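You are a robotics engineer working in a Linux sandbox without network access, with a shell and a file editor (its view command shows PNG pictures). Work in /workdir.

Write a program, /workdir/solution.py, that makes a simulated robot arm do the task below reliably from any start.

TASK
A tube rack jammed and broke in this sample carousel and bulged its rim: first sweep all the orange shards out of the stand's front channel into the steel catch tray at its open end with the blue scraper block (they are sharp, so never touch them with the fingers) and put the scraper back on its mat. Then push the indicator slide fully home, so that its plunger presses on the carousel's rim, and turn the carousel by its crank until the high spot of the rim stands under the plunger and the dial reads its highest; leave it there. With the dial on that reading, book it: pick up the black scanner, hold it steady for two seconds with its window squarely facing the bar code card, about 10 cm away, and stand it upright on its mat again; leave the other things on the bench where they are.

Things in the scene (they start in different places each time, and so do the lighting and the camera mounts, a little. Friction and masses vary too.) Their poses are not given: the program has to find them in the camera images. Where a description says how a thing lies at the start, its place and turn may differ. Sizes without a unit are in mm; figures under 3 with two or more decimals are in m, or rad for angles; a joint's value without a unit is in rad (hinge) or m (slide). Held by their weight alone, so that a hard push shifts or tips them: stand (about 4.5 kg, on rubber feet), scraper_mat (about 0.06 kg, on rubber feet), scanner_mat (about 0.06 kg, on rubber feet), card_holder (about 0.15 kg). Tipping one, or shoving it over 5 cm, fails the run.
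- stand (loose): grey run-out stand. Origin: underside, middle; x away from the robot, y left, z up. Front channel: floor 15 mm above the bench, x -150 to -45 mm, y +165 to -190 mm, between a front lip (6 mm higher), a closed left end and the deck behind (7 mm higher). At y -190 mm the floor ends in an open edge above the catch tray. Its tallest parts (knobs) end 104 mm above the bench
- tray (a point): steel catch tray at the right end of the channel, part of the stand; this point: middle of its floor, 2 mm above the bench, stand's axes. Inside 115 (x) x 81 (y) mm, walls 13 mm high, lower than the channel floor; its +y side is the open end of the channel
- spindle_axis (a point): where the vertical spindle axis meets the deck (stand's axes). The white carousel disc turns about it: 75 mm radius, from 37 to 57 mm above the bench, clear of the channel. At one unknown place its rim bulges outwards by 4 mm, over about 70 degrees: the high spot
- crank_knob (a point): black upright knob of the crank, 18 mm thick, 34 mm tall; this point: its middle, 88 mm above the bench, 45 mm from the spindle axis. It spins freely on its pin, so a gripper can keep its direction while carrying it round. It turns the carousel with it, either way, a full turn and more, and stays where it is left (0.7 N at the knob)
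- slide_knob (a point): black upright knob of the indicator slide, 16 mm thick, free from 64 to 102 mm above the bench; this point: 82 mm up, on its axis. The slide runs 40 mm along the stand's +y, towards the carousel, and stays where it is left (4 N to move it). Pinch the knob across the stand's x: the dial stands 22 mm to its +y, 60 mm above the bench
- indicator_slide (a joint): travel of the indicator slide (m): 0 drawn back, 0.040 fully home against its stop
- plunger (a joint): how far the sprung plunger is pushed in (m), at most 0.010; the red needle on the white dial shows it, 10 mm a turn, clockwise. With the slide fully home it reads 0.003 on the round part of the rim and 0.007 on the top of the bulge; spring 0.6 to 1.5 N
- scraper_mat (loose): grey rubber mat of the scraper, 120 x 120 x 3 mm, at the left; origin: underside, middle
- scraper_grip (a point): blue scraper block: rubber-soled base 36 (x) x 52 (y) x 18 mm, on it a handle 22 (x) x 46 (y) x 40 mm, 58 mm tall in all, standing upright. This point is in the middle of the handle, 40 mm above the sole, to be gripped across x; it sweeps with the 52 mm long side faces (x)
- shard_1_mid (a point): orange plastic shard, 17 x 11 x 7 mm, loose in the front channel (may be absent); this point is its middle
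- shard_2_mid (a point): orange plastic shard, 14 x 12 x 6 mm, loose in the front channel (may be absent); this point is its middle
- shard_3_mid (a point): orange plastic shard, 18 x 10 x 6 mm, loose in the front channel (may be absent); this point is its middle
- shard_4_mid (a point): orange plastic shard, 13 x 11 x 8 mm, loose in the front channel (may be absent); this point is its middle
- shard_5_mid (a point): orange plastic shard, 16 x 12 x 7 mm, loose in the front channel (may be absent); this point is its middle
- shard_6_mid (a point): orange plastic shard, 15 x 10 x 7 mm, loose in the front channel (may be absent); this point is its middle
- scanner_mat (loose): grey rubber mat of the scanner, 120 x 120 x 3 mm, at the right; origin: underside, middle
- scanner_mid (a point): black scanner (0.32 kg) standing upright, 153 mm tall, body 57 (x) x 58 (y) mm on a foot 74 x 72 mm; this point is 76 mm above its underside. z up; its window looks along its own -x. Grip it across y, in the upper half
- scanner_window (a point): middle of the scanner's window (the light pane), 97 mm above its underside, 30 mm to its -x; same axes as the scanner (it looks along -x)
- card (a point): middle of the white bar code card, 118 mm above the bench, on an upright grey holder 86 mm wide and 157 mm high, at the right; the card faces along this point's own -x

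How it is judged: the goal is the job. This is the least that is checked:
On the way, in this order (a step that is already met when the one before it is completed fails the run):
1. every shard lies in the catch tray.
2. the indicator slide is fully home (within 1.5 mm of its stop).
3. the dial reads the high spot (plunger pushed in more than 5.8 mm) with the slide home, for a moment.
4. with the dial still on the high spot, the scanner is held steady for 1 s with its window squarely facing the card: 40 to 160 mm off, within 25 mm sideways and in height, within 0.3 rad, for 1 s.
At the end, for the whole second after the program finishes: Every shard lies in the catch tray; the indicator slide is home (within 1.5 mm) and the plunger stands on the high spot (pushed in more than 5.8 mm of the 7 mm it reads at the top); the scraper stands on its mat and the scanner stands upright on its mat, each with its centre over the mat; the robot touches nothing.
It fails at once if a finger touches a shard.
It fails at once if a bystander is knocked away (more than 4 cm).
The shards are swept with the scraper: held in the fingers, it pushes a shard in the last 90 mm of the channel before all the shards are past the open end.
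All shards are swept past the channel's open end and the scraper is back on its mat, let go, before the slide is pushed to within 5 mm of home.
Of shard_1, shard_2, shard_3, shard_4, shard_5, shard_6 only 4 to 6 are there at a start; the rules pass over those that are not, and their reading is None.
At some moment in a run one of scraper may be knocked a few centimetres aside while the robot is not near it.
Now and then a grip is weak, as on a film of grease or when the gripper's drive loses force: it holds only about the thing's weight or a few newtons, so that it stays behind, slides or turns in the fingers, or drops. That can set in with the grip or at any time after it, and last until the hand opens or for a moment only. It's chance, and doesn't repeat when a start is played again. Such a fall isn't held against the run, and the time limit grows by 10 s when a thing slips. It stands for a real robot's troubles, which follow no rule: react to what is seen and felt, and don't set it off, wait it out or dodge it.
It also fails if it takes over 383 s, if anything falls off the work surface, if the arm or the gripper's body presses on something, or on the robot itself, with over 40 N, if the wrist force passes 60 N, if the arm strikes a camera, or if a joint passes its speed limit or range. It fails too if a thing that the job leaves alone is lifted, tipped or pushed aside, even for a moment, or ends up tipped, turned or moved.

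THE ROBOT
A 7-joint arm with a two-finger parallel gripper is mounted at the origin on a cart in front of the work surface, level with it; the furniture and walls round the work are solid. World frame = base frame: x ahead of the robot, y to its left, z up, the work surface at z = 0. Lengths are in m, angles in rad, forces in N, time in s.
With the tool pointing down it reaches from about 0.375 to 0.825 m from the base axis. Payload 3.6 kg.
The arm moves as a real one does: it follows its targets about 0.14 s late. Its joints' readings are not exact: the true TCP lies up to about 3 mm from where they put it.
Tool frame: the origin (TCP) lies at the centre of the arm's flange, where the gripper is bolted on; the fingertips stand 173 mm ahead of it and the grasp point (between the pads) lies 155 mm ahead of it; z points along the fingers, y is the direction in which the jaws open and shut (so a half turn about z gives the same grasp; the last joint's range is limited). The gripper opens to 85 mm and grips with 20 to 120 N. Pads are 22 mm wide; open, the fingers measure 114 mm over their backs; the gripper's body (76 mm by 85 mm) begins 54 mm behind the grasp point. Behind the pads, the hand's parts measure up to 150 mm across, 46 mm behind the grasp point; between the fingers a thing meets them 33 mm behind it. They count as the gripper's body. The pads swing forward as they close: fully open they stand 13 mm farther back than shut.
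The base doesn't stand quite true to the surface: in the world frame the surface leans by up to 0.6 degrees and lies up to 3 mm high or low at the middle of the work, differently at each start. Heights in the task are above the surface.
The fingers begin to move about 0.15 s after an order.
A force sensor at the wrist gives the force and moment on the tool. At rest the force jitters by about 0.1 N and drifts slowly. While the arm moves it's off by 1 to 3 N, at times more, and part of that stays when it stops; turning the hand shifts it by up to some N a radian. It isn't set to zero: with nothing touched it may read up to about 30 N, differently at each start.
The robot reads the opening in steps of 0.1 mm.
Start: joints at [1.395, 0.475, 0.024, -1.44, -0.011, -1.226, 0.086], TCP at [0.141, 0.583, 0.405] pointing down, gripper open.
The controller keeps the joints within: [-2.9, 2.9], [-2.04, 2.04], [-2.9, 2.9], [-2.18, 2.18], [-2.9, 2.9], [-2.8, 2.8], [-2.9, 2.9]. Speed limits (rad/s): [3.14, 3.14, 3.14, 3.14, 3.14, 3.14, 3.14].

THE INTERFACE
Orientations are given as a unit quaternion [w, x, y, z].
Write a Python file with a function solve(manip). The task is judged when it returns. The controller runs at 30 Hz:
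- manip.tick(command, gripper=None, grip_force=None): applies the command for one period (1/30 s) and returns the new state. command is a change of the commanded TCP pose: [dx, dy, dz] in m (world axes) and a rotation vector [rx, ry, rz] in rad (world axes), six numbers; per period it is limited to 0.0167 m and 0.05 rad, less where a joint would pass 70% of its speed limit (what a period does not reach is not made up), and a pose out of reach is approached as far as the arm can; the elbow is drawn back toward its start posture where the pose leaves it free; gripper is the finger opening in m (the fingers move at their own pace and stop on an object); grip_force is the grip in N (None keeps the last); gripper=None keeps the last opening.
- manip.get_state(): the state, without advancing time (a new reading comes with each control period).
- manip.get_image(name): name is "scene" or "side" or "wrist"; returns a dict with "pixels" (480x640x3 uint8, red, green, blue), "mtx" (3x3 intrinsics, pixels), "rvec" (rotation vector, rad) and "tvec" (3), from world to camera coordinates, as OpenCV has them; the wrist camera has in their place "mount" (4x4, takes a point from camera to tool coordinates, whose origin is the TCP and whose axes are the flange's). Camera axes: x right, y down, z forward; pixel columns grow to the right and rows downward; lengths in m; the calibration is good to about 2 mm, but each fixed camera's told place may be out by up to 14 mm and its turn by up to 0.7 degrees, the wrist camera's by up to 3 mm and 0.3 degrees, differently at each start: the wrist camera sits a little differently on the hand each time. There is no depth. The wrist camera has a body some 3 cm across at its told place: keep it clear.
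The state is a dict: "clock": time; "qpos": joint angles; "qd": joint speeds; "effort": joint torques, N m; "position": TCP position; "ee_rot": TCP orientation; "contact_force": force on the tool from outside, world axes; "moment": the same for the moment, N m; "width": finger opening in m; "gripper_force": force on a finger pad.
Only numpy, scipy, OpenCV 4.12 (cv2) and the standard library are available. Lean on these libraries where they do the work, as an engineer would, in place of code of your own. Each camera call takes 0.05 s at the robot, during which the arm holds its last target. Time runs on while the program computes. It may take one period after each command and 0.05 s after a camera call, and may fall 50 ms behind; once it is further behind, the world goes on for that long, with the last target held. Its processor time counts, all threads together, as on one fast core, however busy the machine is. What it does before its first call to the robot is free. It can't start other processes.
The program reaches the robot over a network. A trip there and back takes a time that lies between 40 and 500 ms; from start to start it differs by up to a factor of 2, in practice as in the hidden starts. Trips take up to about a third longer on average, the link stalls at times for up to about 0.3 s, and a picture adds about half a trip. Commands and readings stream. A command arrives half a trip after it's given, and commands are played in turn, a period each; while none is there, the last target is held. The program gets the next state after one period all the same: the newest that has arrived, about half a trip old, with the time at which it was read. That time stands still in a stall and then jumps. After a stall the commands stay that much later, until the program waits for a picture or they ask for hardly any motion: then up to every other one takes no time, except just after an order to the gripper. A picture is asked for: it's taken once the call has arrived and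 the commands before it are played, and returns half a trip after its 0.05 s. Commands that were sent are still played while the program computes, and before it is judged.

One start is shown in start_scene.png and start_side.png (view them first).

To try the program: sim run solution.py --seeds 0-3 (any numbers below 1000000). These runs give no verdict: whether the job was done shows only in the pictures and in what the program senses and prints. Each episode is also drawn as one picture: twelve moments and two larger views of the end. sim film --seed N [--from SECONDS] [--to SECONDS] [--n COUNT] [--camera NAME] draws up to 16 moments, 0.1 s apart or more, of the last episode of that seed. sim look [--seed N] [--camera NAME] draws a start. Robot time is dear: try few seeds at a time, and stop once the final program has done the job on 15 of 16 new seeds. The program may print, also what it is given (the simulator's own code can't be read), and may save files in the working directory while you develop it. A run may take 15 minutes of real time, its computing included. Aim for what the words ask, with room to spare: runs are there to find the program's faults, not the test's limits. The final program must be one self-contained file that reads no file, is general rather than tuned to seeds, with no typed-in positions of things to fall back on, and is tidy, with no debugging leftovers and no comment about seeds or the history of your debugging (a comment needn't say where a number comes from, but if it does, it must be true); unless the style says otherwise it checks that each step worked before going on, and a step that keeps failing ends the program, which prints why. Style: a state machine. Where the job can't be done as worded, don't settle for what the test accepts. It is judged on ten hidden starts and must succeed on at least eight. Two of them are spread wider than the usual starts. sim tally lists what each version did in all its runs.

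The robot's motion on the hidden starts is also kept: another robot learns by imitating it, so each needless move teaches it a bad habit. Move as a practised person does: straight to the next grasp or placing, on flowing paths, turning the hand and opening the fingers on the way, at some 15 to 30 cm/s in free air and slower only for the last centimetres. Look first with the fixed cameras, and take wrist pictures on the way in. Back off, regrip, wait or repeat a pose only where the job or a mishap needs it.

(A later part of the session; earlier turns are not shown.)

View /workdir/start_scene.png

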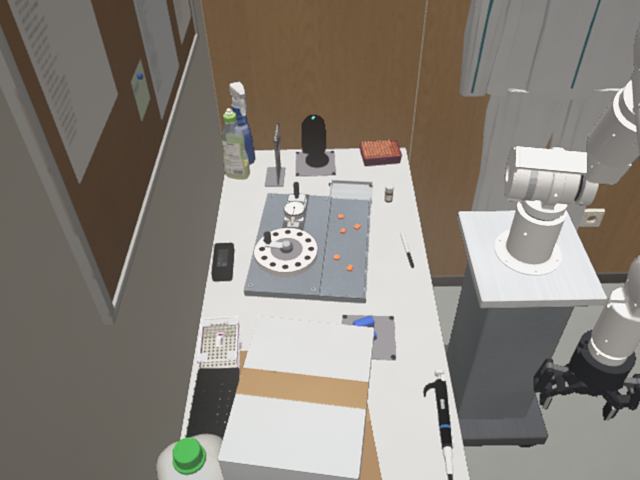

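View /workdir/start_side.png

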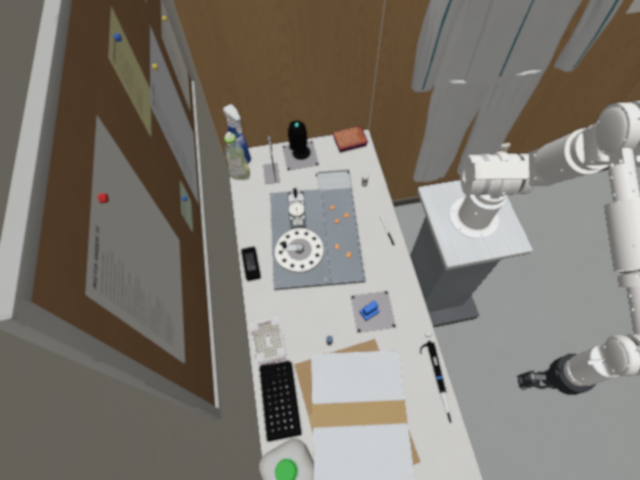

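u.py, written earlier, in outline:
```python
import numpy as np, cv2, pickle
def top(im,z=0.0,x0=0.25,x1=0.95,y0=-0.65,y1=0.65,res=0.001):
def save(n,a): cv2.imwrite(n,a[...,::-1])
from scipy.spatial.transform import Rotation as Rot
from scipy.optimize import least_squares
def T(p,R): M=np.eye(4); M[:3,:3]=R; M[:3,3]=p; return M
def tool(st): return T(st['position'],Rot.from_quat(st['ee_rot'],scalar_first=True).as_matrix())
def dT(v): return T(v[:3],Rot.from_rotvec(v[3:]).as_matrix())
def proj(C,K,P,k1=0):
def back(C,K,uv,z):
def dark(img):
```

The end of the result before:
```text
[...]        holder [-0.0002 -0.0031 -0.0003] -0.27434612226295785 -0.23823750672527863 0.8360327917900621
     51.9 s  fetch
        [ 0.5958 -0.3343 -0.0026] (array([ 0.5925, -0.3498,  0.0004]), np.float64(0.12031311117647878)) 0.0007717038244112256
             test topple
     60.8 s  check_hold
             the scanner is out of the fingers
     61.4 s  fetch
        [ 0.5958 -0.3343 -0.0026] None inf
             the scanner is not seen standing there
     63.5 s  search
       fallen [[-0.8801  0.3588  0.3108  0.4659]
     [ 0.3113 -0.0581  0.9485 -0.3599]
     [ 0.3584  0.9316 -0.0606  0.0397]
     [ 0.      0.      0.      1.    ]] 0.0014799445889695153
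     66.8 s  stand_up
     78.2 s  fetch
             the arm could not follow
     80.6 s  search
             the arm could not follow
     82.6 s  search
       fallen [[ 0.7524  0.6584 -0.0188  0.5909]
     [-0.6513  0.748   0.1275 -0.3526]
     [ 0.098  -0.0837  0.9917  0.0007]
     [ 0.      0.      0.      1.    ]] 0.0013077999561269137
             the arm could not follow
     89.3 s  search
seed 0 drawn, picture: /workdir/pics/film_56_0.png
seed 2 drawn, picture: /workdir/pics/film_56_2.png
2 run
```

```bash
cd /workdir; cat > kin.py <<'E'
from u import *
def fk(q,L,sg=(1,1,1,-1,1,-1,1)):
    M=np.eye(4); J=[]
    for i in range(7):
        ax=np.array([0,0,1.]) if i%2==0 else np.array([0,1.,0]); M=M@T(L[3*i:3*i+3],np.eye(3)); J.append((M[:3,3].copy(),M[:3,:3]@ax*sg[i])); M=M@T([0,0,0],Rot.from_rotvec(ax*sg[i]*q[i]).as_matrix())
    M=M@T([0,0,0],Rot.from_euler('z',L[21]).as_matrix())
    return M,np.array([np.r_[np.cross(a,M[:3,3]-p),a] for p,a in J]).T
if __name__=='__main__':
    S=[t[2] for t in pickle.load(open('d/r48575.pkl','rb'))['tick'][::60]]
    def mk(x): L=np.zeros(22); L[[5,11,17,20]]=x[:4]; L[[9,15,4,10,16,18]]=x[4:10]; L[21]=x[10]; return L
    def f(x): return np.concatenate([(fk(s['qpos'],mk(x))[0]-tool(s))[:3].ravel() for s in S])
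    s=min((least_squares(f,[.3,.4,.4,.1,0,0,0,0,0,0,a]) for a in (0,3.1)),key=lambda s:s.cost); print(s.x.round(4),abs(s.fun).max()); np.save('L.npy',mk(s.x))
    Q=np.array([t[2]['qpos'] for t in pickle.load(open('d/r51638.pkl','rb'))['tick']]); print(Q.min(0),Q.max(0))
E
python3 kin.py
```

```text
[ 0.2478  0.4887  0.396   0.1431  0.      0.      0.0709 -0.0607 -0.0558
 -0.      3.1412] 6.661338147750939e-16
[-0.52161859 -0.0675054  -0.45460126 -2.12947687 -0.43683733 -1.3473392
 -1.67252753] [ 1.59132285  0.72102131  0.19257095 -1.30930876  0.18814681 -0.55645664
  1.27521892]
```

```bash
cd /workdir && wc p1.py p2.py && cat p1.py
```

```bash
cd /workdir && cat p2.py
```

```bash
cd /workdir && cat kin.py rec.py topple.py off.py t3.py u.py tr.py; ls; ls d; sim tally
```

```text
  820  5161 40443 p1.py
  542  3461 29526 p2.py
 1362  8622 69969 total
"""Clear the run-out stand, set the carousel's high spot under the dial, and book the reading.

The fixed cameras give a rough layout. Every grasp is then aimed from a wrist picture taken on the
way in, and every step is checked before the state machine (class Job) goes on to the next.
Lengths are in m, angles in rad, forces in N; poses are 4x4 matrices in the world frame.
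"""
from collections import Counter, deque, namedtuple
from functools import cached_property
from itertools import combinations, product

import cv2
import numpy as np
from scipy import ndimage
from scipy.optimize import least_squares, minimize
from scipy.spatial.transform import Rotation

MM = 1e-3
UP = np.array([0.0, 0.0, 1.0])

# The stand, in its own frame.
SCREWS = MM * np.array([[x, y, 25] for x in (-30, 120) for y in (154.7, -174.7)])
SPINDLE = MM * np.array([45, 60, 57])             # middle of the disc's top face
DISC_RADIUS, HOLE_CIRCLE, CRANK_RADIUS = 75 * MM, 60 * MM, 45 * MM
BULGE_HEIGHT, BULGE_SPAN = 4 * MM, np.radians(70)
PLUNGER_BEARING = -np.pi / 2                      # from the spindle
DIAL_HOME = MM * np.array([45, -65, 60])          # the needle's hub with the slide home
SLIDE_TRAVEL, KNOB_BEHIND_HUB = 40 * MM, 52 * MM
DIAL_TURN = 10 * MM
LEAST_AT_HOME, LEAST_ON_TOP = 2.3 * MM, 6.4 * MM  # dial readings that pass
CHANNEL_FLOOR, CHANNEL_X, CHANNEL_Y = 15 * MM, (-150 * MM, -45 * MM), (-190 * MM, 165 * MM)
DECK_TOP, STAND_X, STAND_Y = 22 * MM, (-156 * MM, 135 * MM), (-190 * MM, 170 * MM)
TRAY_X, TRAY_Y = (-157 * MM, -38 * MM), (-273 * MM, -190 * MM)

# The mats, the card holder and the scanner. The scanner's and the holder's x points the way
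# the window looks when it reads the card.
MAT_TOP, MAT_HALF = 3 * MM, 60 * MM
MAT_DOTS = MM * np.array([[x, y, 3] for x in (-53.5, 53.5) for y in (-53.5, 53.5)])
CARD = MM * np.array([-13.5, 0, 118])
WINDOW = MM * np.array([30, 0, 97])
LAMP, PANE = MM * np.array([[-0.3, 4.5, 153], [22.8, 0, 97]])     # the marks seen of it in the hand
LAMP_SPREAD = 3.4 * MM                            # standard deviation of the lamp along its length
READING_DISTANCE = 100 * MM
BLADE_HALF = 26 * MM                              # half the width that the scraper sweeps

# The hand.
GRASP_DEPTH = 155 * MM
FULLY_OPEN, KNOB_OPENING = 85 * MM, 42 * MM
TICK = 1 / 30
FAST, CARRY, SWEEP, NEAR, GENTLE = 0.27, 0.22, 0.16, 0.08, 0.03   # speeds, m/s


class Trouble(Exception):
    """A step did not work as planned; `then` is the state that puts it right, if the step knows."""

    def __init__(self, reason, then=None):
        super().__init__(reason)
        self.then = then


# ---------------------------------------------------------------- geometry

def pose(position=(0, 0, 0), yaw=0.0, rotation=None):
    """A pose from a position and either a yaw or a scipy rotation."""
    result = np.eye(4)
    result[:3, :3] = (Rotation.from_euler("z", yaw) if rotation is None else rotation).as_matrix()
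    result[:3, 3] = position
    return result


def twist(values):
    """A pose from a position and a rotation vector."""
    return pose(values[:3], rotation=Rotation.from_rotvec(values[3:6]))


def hand_pose(position, yaw, pitch=0.0):
    """The grasp point's pose with the fingers down, pitched towards the camera's side (yaw)."""
    return pose(position, rotation=Rotation.from_euler("xyz", [np.pi, -pitch, yaw]))


def apply(frame, points):
    return np.asarray(points) @ frame[:3, :3].T + frame[:3, 3]


def inverse(frame):
    return np.linalg.inv(frame)


def raised(frame, height):
    return pose(height * UP) @ frame


def yaw_of(frame):
    return np.arctan2(frame[1, 0], frame[0, 0])


def tilt_of(frame):
    return np.arccos(np.clip(frame[2, 2], -1, 1))


def turn_between(start, end):
    return Rotation.from_matrix(end[:3, :3] @ start[:3, :3].T).as_rotvec()


def levelled(frame, anchor=(0, 0, 0)):
    """The upright pose that keeps the frame's yaw and its point `anchor` in place."""
    return pose(apply(frame, anchor), yaw_of(frame)) @ pose(-np.asarray(anchor, float))


def wrap(angle, period=2 * np.pi):
    return (angle + period / 2) % period - period / 2


def ring(angles, radius=1.0):
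    angles = np.asarray(angles)
    return np.stack([radius * np.cos(angles), radius * np.sin(angles), 0 * radius * angles], -1)


# ---------------------------------------------------------------- pictures

class View:
    """A picture with its camera's intrinsics and pose."""

    def __init__(self, pixels, matrix, frame):
        self.pixels, self.matrix, self.frame = pixels, np.asarray(matrix, float), frame

    @cached_property
    def value(self):
        return np.maximum.reduce(cv2.split(self.pixels))

    @classmethod
    def fixed(cls, image):
        return cls(image["pixels"], image["mtx"], inverse(twist(np.r_[image["tvec"], image["rvec"]])))

    def depth(self, points):
        return (points - self.frame[:3, 3]) @ self.frame[:3, 2]

    def project(self, points):
        seen = (points - self.frame[:3, 3]) @ (self.frame[:3, :3] @ self.matrix.T)
        return seen[..., :2] / seen[..., 2:]

    def cast(self, pixels, height):
        """Where the rays through these pixels meet the level plane at this height."""
        pixels = np.asarray(pixels, float)
        rays = np.insert(pixels, 2, 1.0, axis=-1) @ (self.frame[:3, :3] @ inverse(self.matrix)).T
        return self.frame[:3, 3] + rays * (height - self.frame[2, 3]) / rays[..., 2:]

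    def sample(self, layer, points):
        """The values of a layer of this picture at a 2-D array of world points."""
        return cv2.remap(layer, self.project(points).astype(np.float32), None, cv2.INTER_LINEAR)

    def plan(self, layer, frame, half, step):
        """A layer redrawn square-on in the frame's x-y plane, and the map from its pixels to points."""
        count = int(round(half / step))
        to_world = frame[:3, [0, 1, 3]] @ [[step, 0, -count * step], [0, step, -count * step], [0, 0, 1]]
        from_eye = to_world - np.outer(self.frame[:3, 3], [0, 0, 1])
        warp = self.matrix @ self.frame[:3, :3].T @ from_eye
        flags = cv2.INTER_LINEAR | cv2.WARP_INVERSE_MAP
        return (cv2.warpPerspective(layer, warp, (2 * count + 1,) * 2, flags=flags),
                lambda cells: np.insert(np.asarray(cells, float), 2, 1.0, axis=-1) @ to_world.T)

    def channels(self):
        return cv2.split(self.pixels.astype(np.float32))


def blobs(mask, least_area):
    """The pixel coordinates of each connected patch of a mask."""
    count, labels, stats, _ = cv2.connectedComponentsWithStats(mask.astype(np.uint8))
    found = []
    for label in range(1, count):
        left, top, width, height, area = stats[label]
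        if area >= least_area:
            inside = labels[top:top + height, left:left + width] == label
            found.append(np.argwhere(inside)[:, ::-1] + (left, top))
    return found


def blue_mask(view):
    red, green, blue = view.channels()
    return (blue - red > 0.2 * blue + 11) & (blue - green > 0.12 * blue + 8)


def orange_mask(view):
    red, green, blue = view.channels()
    return (red - blue > 0.35 * red + 10) & (red - green > 0.15 * red + 5)


def lamp_mask(view):
    red, green, blue = view.channels()
    return (np.minimum(green, blue) - red > 45) & (green > 110) & (green > blue - 15)


def dark_dots(view, centre, half, radius):
    """World positions of the dark round dots of this radius on the level plane round a point."""
    cells = 6.0
    patch, to_world = view.plan(view.value, pose(centre), half + 2 * radius, radius / cells)
    area = np.pi * cells ** 2
    finder = cv2.MSER_create(3, int(0.45 * area), int(1.7 * area), 0.5, 0.0)
    finder.setPass2Only(True)
    found = []
    for region in sorted(finder.detectRegions(255 - patch)[0], key=lambda r: abs(len(r) - area)):
        middle = region.mean(0)
        if any(np.hypot(*(middle - other)) < cells for other in found):
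            continue
        narrow, wide = np.linalg.eigvalsh(np.cov(region.T))
        if narrow > 0.6 * wide and len(region) > 0.95 * 4 * np.pi * np.sqrt(narrow * wide):
            found.append(middle)
    return to_world(np.reshape(found, (-1, 2)))


# ---------------------------------------------------------------- the wrist camera's mount

# The bright tab at the root of each open finger: its outline in pixels about the middle of its
# lower edge, and where the told mount puts that point in the picture.
FINGER_TABS = (
    (np.array([[-17.3, -12.6], [1.0, -12.6], [2.0, 0], [-1.9, 0], [-6.4, -4.7], [-12.8, -10.6]]), (219.6, 370.4)),
    (np.array([[-4.4, -12.4], [13.9, -12.4], [10.1, -9.2], [6.4, 0], [-6.4, 0]]), (540.2, 370.4)),
)
TAB_DEPTH = 108 * MM


def find_tab(picture, outline, expected, zoom=4, reach=18):
    corner = np.array([outline[:, 0].min() - 5, outline[:, 1].min() + 1])
    size = np.array([np.ptp(outline[:, 0]) + 10, np.ptp(outline[:, 1]) + 5])
    template = np.zeros((zoom * size[::-1]).astype(int), np.uint8)
    cv2.fillPoly(template, [np.int32(16 * zoom * (outline - corner))], 255, cv2.LINE_AA, 4)
    origin = expected + corner - reach
    warp = np.array([[1 / zoom, 0, origin[0]], [0, 1 / zoom, origin[1]]])
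    area = cv2.warpAffine(picture, warp, (zoom * (size + 2 * reach)).astype(int),
                          flags=cv2.INTER_LINEAR | cv2.WARP_INVERSE_MAP)
    _, score, _, best = cv2.minMaxLoc(cv2.matchTemplate(area, template, cv2.TM_CCOEFF_NORMED))
    return origin + np.array(best) / zoom - corner, score


def calibrate_mount(image):
    """The wrist camera's mount, corrected by where the open fingers show in its picture."""
    told = View(image["pixels"], image["mtx"], np.eye(4))
    expected = np.array([where for _, where in FINGER_TABS])
    seen, scores = zip(*(find_tab(told.value, *tab) for tab in FINGER_TABS))
    if min(scores) < 0.7:
        return np.array(image["mount"])
    tabs = told.cast(expected, TAB_DEPTH)
    spread = np.array([1.7 * MM] * 3 + [0.003] * 3)
    error = least_squares(lambda e: np.r_[(told.project(apply(twist(e * spread), tabs)) - seen).ravel() / 0.3, e],
                          np.zeros(6)).x
    return np.array(image["mount"]) @ inverse(twist(error * spread))


# ---------------------------------------------------------------- the stand

def rough_stand(view, near, reach, yaws):
    """The stand's pose in a fixed camera's picture, by matching a sketch of its disc and dial."""
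    step, half = 3 * MM, np.array([32, 52])
    middle, hub = SPINDLE * (1, 0, 1), DIAL_HOME - (0, SLIDE_TRAVEL, 0)
    layer, to_world = view.plan(view.value, pose(np.r_[near[:2], SPINDLE[2]]), reach + step * half[1], step)
    layer = cv2.GaussianBlur(layer, (0, 0), 1.3)
    fits = []
    for yaw in yaws:
        sketch = np.full(2 * half[::-1] + 1, 140, np.uint8)
        for centre, radius, grey in ((hub + (0, 50 * MM, 0), 26, 100), (SPINDLE, 76, 255), (SPINDLE, 66, 160),
                                     (SPINDLE, 54, 255), (SPINDLE, 40, 160), (hub, 29, 110), (hub, 25, 245)):
            cell = apply(pose(yaw=yaw), centre - middle)[:2] / step + half
            cv2.circle(sketch, np.int32(16 * cell), int(16 * radius * MM / step), grey, -1, cv2.LINE_AA, 4)
        match = cv2.matchTemplate(layer, cv2.GaussianBlur(sketch, (0, 0), 1.5), cv2.TM_CCOEFF_NORMED)
        _, score, _, cell = cv2.minMaxLoc(match)
        fits.append((pose(to_world(cell + half), yaw) @ pose(-middle), score))
    return max(fits, key=lambda fit: fit[1])


def find_spindle(holes, guess, reach):
    """The point near the guess that most holes lie on a circle about."""
    centres = [guess]
    for a, b in combinations(holes, 2):
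        chord = np.linalg.norm(b - a)
        if 0.8 * HOLE_CIRCLE < chord < 1.8 * HOLE_CIRCLE:
            across = np.cross(UP, b - a) / chord * np.sqrt(HOLE_CIRCLE ** 2 - chord ** 2 / 4)
            centres += [c for c in ((a + b) / 2 + across, (a + b) / 2 - across) if np.linalg.norm(c - guess) < reach]
    misses = np.abs(np.linalg.norm(holes[None] - np.array(centres)[:, None], axis=2) - HOLE_CIRCLE)
    best = np.minimum(misses, 5 * MM).sum(1).argmin()
    return centres[best], holes[misses[best] < 4 * MM]


def refine_stand(view, stand, anchor, rough=False):
    """The stand's pose from the disc's holes and the deck's screws, truest at the point `anchor`.

    Returns the pose, set level, and the bench's slope along the stand's y (None from too few marks)."""
    reach, turn = (50 * MM, 0.1) if rough else (10 * MM, 0.012)
    spindle = apply(stand, SPINDLE)
    centre, holes = find_spindle(dark_dots(view, spindle, HOLE_CIRCLE + reach, 7 * MM), spindle, reach)
    if len(holes) >= 5:
        stand = pose(centre - spindle) @ stand
    elif rough:
        raise Trouble("the carousel is not in the wrist picture")
    marks, seen = [], []
    for screw in SCREWS:
        guess = apply(stand, screw)
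        gate = 9 * MM + turn * np.linalg.norm(screw - SPINDLE)
        for dot in sorted(dark_dots(view, guess, gate, 2.3 * MM), key=lambda d: np.linalg.norm(d - guess)):
            around = np.array([ring(np.arange(12) * np.pi / 6, r * MM) for r in (0.5, 3.6, 7)])
            socket, head, deck = np.median(view.sample(view.value, dot + around), axis=1)
            if socket < 0.8 * deck and head > 1.25 * socket + 10 and deck > 35:
                marks.append(screw)
                seen.append(dot)
                break
    if rough and len(marks) < 2:
        raise Trouble("the deck's screws are not in the wrist picture")
    if len(marks) + len(holes) == 0:
        return stand, None
    pixels = view.project(np.vstack(seen + list(holes)))
    spokes = apply(inverse(stand), holes) - SPINDLE
    bearings = np.arctan2(spokes[:, 1], spokes[:, 0])
    bearings -= wrap(bearings - np.angle(np.exp(12j * bearings).sum()) / 12, np.pi / 6)
    spread = np.array([reach / 2, reach / 2, 3 * MM, 0.008, 0.008, turn / 2, 0.1])

    def moved(e):
        return stand @ pose(anchor) @ twist(e * spread) @ pose(-anchor)

    def residuals(e):
        model = np.vstack(marks + list(SPINDLE + ring(bearings + e[6] * spread[6], HOLE_CIRCLE)))
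        return np.r_[(view.project(apply(moved(e), model)) - pixels).ravel() / 0.4, e]

    fitted = moved(least_squares(residuals, np.zeros(7), loss="soft_l1", max_nfev=25).x)
    return levelled(fitted, anchor), fitted[2, 1] if len(pixels) >= 4 else None


def find_shards(view, stand):
    """The middles of the shards still in the channel, in the stand's frame."""
    floor = apply(stand, (0, 0, CHANNEL_FLOOR))[2]
    found = []
    for blob in blobs(orange_mask(view), 5):
        outline = apply(inverse(stand), view.cast(blob, floor))
        middle = apply(inverse(stand), view.cast(blob.mean(0), floor + 4 * MM))
        inside = CHANNEL_X[0] - 8 * MM < middle[0] < CHANNEL_X[1] + 8 * MM and middle[1] < CHANNEL_Y[1]
        if inside and outline[:, 1].max() > CHANNEL_Y[0] + 4 * MM and np.ptp(outline[:, 0]) < 90 * MM:
            found.append(middle)
< truncated lines 338-539 >
...ast(patch.mean(0), floor + tool.balls[:, 2].max() / 2)
        if np.hypot(*(spot - near)[:2]) > reach:
            continue
        seen = patch_outline(patch)
        for yaw in np.arange(0, tool.symmetry, np.pi / 2):
            fit = least_squares(lambda p: outline(view, tool, pose((p[0], p[1], floor), p[2])) - seen,
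                                np.r_[spot[:2], yaw], loss="soft_l1", x_scale=[MM, MM, 0.03], max_nfev=15)
            fits.append((pose((*fit.x[:2], floor), fit.x[2]),
                         np.abs(fit.fun).mean() * view.depth(spot) / view.matrix[0, 0]))
    return min(fits, key=lambda fit: fit[1])


def refit_leaning(view, tool, place):
    """The same for a tool that may lean a little, as across a mat's edge, from its upright pose."""
    middle = apply(place, tool.grip / 2 * UP)
    seen = patch_outline(min(tool.patches(view, middle), key=lambda p: np.linalg.norm(p.mean(0) - view.project(middle))))
    spread = np.array([10 * MM, 10 * MM, 0.3 * MM, 0.06, 0.06, 0.2])
    fit = least_squares(lambda e: np.r_[outline(view, tool, place @ twist(e * spread)) - seen, e], np.zeros(6),
                        loss="soft_l1", max_nfev=15)
    return place @ twist(fit.x * spread), np.abs(fit.fun[:-6]).mean() * view.depth(middle) / view.matrix[0, 0]


def sighting(view, tool, near):
    """The patch of a wrist picture that is nearest a point and of the tool's size, or None."""
    size = np.prod(np.ptp(tool.balls[:, 1:3], axis=0)) * (view.matrix[0, 0] / view.depth(near)) ** 2
    patches = [p for p in tool.patches(view, near) if 0.25 < len(p) / size < 3 and p[:, 1].max() < len(view.pixels) - 2]
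    return min(patches, key=lambda p: np.linalg.norm(view.cast(p.mean(0), near[2]) - near), default=None)


def find_fallen(views, sightings, tool, near):
    """A tool's pose, however it lies, from its patches in two wrist pictures, and its outline's misfit in m."""
    middle = tool.balls[:, 2].max() / 2 * UP
    seen = np.concatenate([patch_outline(patch) for patch in sightings])
    footprint = views[0].cast(sightings[0][::7], near[2])
    lengthwise = np.linalg.eigh(np.cov(footprint[:, :2].T))[1][:, 1]
    heading, scale = np.arctan2(lengthwise[1], lengthwise[0]), np.array([MM] * 3 + [0.03] * 3)

    def refit(start, effort):
        def place(e):
            return start @ twist(e * scale) @ pose(-middle)
        fit = least_squares(lambda e: np.concatenate([outline(view, tool, place(e)) for view in views]) - seen,
                            np.zeros(6), loss="soft_l1", max_nfev=effort)
        return place(fit.x), np.abs(fit.fun).mean() * views[0].depth(near) / views[0].matrix[0, 0]

    quarters = np.arange(4) * np.pi / 2
    turns = [(heading + spin, 0, 0) for spin in quarters[quarters < tool.symmetry]]
    turns += [(heading + swing, np.pi / 2, spin) for swing in quarters for spin in quarters[quarters < tool.symmetry]]
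    fits = [refit(pose(footprint.mean(0), rotation=Rotation.from_euler("ZYZ", turn)), 8) for turn in turns]
    fits.sort(key=lambda fit: fit[1])
    return min((refit(frame @ pose(middle), 25) for frame, _ in fits[:3]), key=lambda fit: fit[1])


def scraper_misses(view, expected):
    """For the held scraper: a function from its pose to how far that is from the picture, or None if it is gone."""
    centre = apply(expected, SCRAPER.grip * UP)
    patches = [p for p in scraper_patches(view, centre) if np.abs(p - view.project(centre)).max(1).min() < 60]
    if not patches:
        return None
    seen, unhidden = patch_outline(max(patches, key=len)), np.r_[0:11, 22:40]       # a finger hides the rest
    return lambda frame: (outline(view, SCRAPER, frame) - seen)[unhidden] / 2


def scanner_misses(view, expected):
    """The same for the held scanner. It is as black as the hand, so its lamp and window pane stand in for it."""
    lamp_at, pane_at = view.project(apply(expected, [LAMP, PANE]))
    lamps = [b for b in blobs(lamp_mask(view), 100) if np.linalg.norm(b.mean(0) - lamp_at) < 130]
    if not lamps:
        return None
    lamp = max(lamps, key=len)
    corner = np.int32(pane_at - (70, 75))
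    area = view.value[corner[1]:corner[1] + 150, corner[0]:corner[0] + 140]
    panes = [b.mean(0) + corner for step in (20, 35, 50) for b in blobs(area > np.percentile(area, 25) + step, 700)
             if b.min() > 0 and (b.max(0) < (139, 149)).all() and abs(b[:, 0].mean() - 70) < 15 and np.ptp(b[:, 0]) > 55]

    def misses(frame):
        marks = apply(frame, [LAMP, PANE])
        spread = LAMP_SPREAD * view.matrix[0, 0] / view.depth(marks[0])
        return np.r_[view.project(marks[0]) - lamp.mean(0), (spread - lamp[:, 0].std()) / 0.4,
                     (view.project(marks[1]) - panes[0]) / 1.5 if panes else []]

    return misses


def find_in_hand(view, hand, tool, gripped):
    """A tool's pose in the hand's frame, and whether it has slid or turned between the pads since it was gripped."""
    misses = (scraper_misses if tool is SCRAPER else scanner_misses)(view, hand @ gripped)
    if misses is None:
        raise Trouble(f"the {tool.name} is not seen in the hand")

    def fit(*spread):
        def moved(e):
            return twist(np.r_[e[:3] * spread[:3], 0, e[3] * spread[3], 0]) @ gripped

        result = least_squares(lambda e: np.r_[misses(hand @ moved(e)), e], np.zeros(4), loss="soft_l1", max_nfev=20)
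        return moved(result.x), result.x * spread, result.cost

    firm, shift, firm_cost = fit(1.5 * MM, 1.5 * MM, 0.5 * MM, 1e-4)
    loose, slip, loose_cost = fit(*((10 * MM, 1.5 * MM, 15 * MM, 0.15) if tool is SCRAPER else (1.5 * MM, 1.5 * MM, 15 * MM, 0.05)))
    print('   inhand', shift * [1e3, 1e3, 1e3, 57], round(firm_cost, 1), slip * [1e3, 1e3, 1e3, 57], round(loose_cost, 1))
    slipped = abs(shift[0]) > 6 * MM or (firm_cost > loose_cost + 2.5 and (abs(slip[2]) > 3.5 * MM or abs(slip[3]) > 0.09))
    return (loose if slipped else firm), slipped


# ---------------------------------------------------------------- the arm

# One stretch of a path: its end pose, its top speed, and how widely the corner at its end is rounded.
Leg = namedtuple("Leg", "goal speed blend", defaults=(0.0,))


def plan_path(start, legs, acceleration=0.7, lever=0.22):
    """One pose per control period along the legs; a turn counts as the arc it makes at `lever`."""
    origin = Rotation.from_matrix(start[:3, :3])
    nodes = np.array([np.r_[p[:3, 3], lever * (Rotation.from_matrix(p[:3, :3]) * origin.inv()).as_rotvec()]
                      for p in [start] + [leg.goal for leg in legs]])
    lengths = np.linalg.norm(np.diff(nodes, axis=0), axis=1) + 1e-9
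    points, limits = [nodes[:1]], [[0.0]]
    for i, leg in enumerate(legs):
        heading = (nodes[i + 1] - nodes[i]) / lengths[i]
        left = np.linalg.norm(nodes[i + 1] - points[-1][-1])
        radius = min(leg.blend, left, lengths[i + 1] * 0.6) if i + 1 < len(legs) else 0.0
        entry = nodes[i + 1] - radius * heading
        points.append(np.linspace(points[-1][-1], entry, int(left / MM) + 4)[1:])
        limits.append(np.full(len(points[-1]), leg.speed))
        if radius > 0:
            onward = (nodes[i + 2] - nodes[i + 1]) / lengths[i + 1]
            share = np.linspace(0, 1, int(2 * radius / MM) + 4)[1:, None]
            points.append((1 - share) ** 2 * entry + 2 * share * (1 - share) * nodes[i + 1]
                          + share ** 2 * (nodes[i + 1] + radius * onward))
            bend = np.linalg.norm(onward - heading) + 1e-9
            limits.append(np.minimum(leg.speed + share[:, 0] * (legs[i + 1].speed - leg.speed),
                                     np.sqrt(1.5 * acceleration * radius / bend)))
    points, limits = np.vstack(points), np.concatenate(limits)
    limits[-1] = 0.0
    steps = np.linalg.norm(np.diff(points, axis=0), axis=1) + 1e-9
    gain = 2 * acceleration * np.r_[0, np.cumsum(steps)]
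    speeds = np.sqrt(np.minimum(np.minimum.accumulate(limits ** 2 - gain) + gain,
                                np.minimum.accumulate((limits ** 2 + gain)[::-1])[::-1] - gain).clip(0))
    times = np.r_[0, np.cumsum(2 * steps / (speeds[1:] + speeds[:-1] + 1e-6))]
    ticks = np.arange(-2 * TICK, times[-1] + 4 * TICK, TICK)
    track = np.array([np.interp(ticks, times, axis) for axis in points.T]).T
    track = ndimage.convolve1d(track, np.hanning(9) / np.hanning(9).sum(), axis=0, mode="nearest")
    turns = Rotation.from_rotvec(track[:, 3:] / lever) * origin
    return [pose(position, rotation=turn) for position, turn in zip(track[:, :3], turns)]


class Arm:
    """Moves the grasp point along smooth paths, works the fingers and takes wrist pictures."""

    TO_FLANGE = pose((0, 0, -GRASP_DEPTH))
    YIELD, DEAD_BAND = 0.2 * MM, 3.0          # giving way: speed per newton above the dead band

    def __init__(self, manip):
        self.manip = manip
        self.state = manip.get_state()
        self.target = self.measured()
        self.stride = np.zeros(3)
        self.trail = deque([self.target], 45)       # the latest targets, which the readings trail
        self.grip, self.last_grip = 0.0, None      # the force asked for; the hand's pose when it last felt it
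        image = manip.get_image("wrist")
        self.matrix, self.mount = np.array(image["mtx"]), calibrate_mount(image)
        self.looks = 0

    def measured(self):
        turn = Rotation.from_quat(self.state["ee_rot"], scalar_first=True)
        return pose(self.state["position"], rotation=turn) @ inverse(self.TO_FLANGE)

    @property
    def force(self):
        return np.asarray(self.state["contact_force"])

    @property
    def width(self):
        return self.state["width"]

    @property
    def weak(self):
        return self.state["gripper_force"] < 0.35 * self.grip

    def step(self, goal, opening=None, grip=None):
        self.stride = (goal @ self.TO_FLANGE - self.target @ self.TO_FLANGE)[:3, 3]
        self.state = self.manip.tick(np.r_[self.stride, turn_between(self.target, goal)],
                                     gripper=opening, grip_force=grip)
        self.target = goal
        self.trail.append(goal)
        if not self.weak and self.width > 5 * MM:
            self.last_grip = self.measured()

    def astray(self):
        """Whether the arm is far from all its recent targets, as at the end of its reach or of a joint's range."""
        gaps = np.abs(np.array(self.trail) - self.measured())
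        return ((gaps[:, :3, 3].max(1) > 30 * MM) | (gaps[:, :3, :3].max((1, 2)) > 0.15)).all()

    def hold(self, seconds):
        for _ in range(round(seconds / TICK)):
            self.step(self.target)

    def move(self, *legs, opening=None, holding=False, give=(), limit=28.0):
        """Follow the legs, setting the fingers' opening on the way.

        Gives way to forces along the axes in `give`. Stops if the hand meets more than `limit`,
        if the arm goes astray, or if, `holding` something, its grip goes weak or empty."""
        rest, offset = self.force, np.zeros(3)
        for goal in plan_path(self.target, legs):
            felt = self.force - rest
            if np.linalg.norm(felt) > limit:
                self.move(Leg(pose(4 * MM * felt / np.linalg.norm(felt)) @ self.measured(), FAST), limit=np.inf)
                raise Trouble(f"the hand met {np.linalg.norm(felt):.0f} N")
            if self.astray():
                self.hold(0.6)
                self.target = self.measured()
                self.trail.append(self.target)
                raise Trouble("the arm could not follow")
            if holding and (self.weak or self.width < 5 * MM):
                self.brake()
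                raise Trouble("the grip went slack")
            for axis in give:
                offset += axis * (felt @ axis - np.clip(felt @ axis, -self.DEAD_BAND, self.DEAD_BAND)) * self.YIELD * TICK
            self.step(pose(offset) @ goal, opening)
            opening = None

    def press(self, direction, rest, force, reach):
        """Creep along a direction until the hand is pushed back with this force over `rest`."""
        speed = 10 * MM
        for _ in range(round(reach / speed / TICK)):
            if (rest - self.force) @ direction > force:
                return
            self.step(pose(direction * speed * TICK) @ self.target)

    def brake(self):
        for _ in range(6):
            self.step(pose(0.65 * self.stride) @ self.target)

    def close(self, width, grip, meanwhile=None):
        """Shut the fingers on a thing of this width; if the grip feels weak, open them a little and shut again.

        `meanwhile` is called while the fingers move."""
        self.grip = grip
        for _ in range(3):
            widths = {}
            self.step(self.target, 0.0, grip)
            opened = self.width
            if meanwhile:
                meanwhile()
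            for _ in range(round(2.5 / TICK)):
                self.step(self.target)
                widths[self.state["clock"]] = self.width
                calm = 8 if self.weak else 2
                if self.width < opened - 2 * MM and len(widths) >= calm and np.ptp([*widths.values()][-calm:]) < 0.5 * MM:
                    break
            if abs(self.width - width) > 6 * MM:
                raise Trouble(f"the fingers shut to {self.width / MM:.0f} mm, not {width / MM:.0f} mm")
            if not self.weak:
                return
            self.release(width + 12 * MM)
            self.hold(0.5)
        raise Trouble("the grip stays weak")

    def release(self, opening):
        """Open the fingers; what is sent next is played after they have let go."""
        self.step(self.target, opening)
        self.hold(0.2)

    def camera(self, hand, pixels=None):
        return View(pixels, self.matrix, hand @ self.TO_FLANGE @ self.mount)

    def aimed(self, position, yaw, point, pixel):
        """The hand's pose at a position, leaning so that the wrist camera has a point at a pixel."""
        def leaning(lean):
            return pose(position, rotation=Rotation.from_euler("xyz", [np.pi + lean[0], lean[1], yaw]))
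        return leaning(least_squares(lambda lean: self.camera(leaning(lean)).project(point) - pixel,
                                     np.zeros(2), bounds=(-0.6, 0.6), max_nfev=10).x)

    def look(self):
        """A wrist picture. The pause also squares the running target with the arm's readings."""
        self.hold(3 * TICK)
        image = self.manip.get_image("wrist")
        self.state = self.manip.get_state()
        self.looks += 1
        hand = self.measured()
        shift, turn = (hand - self.target)[:3, 3], turn_between(self.target, hand)
        trust = 1.0 if np.linalg.norm(shift) > 8 * MM or np.linalg.norm(turn) > 0.04 else max(1 / self.looks, 0.15)
        self.target = pose(self.target[:3, 3] + trust * shift,
                           rotation=Rotation.from_rotvec(trust * turn) * Rotation.from_matrix(self.target[:3, :3]))
        self.trail.append(self.target)
        return self.camera(hand, image["pixels"])
```

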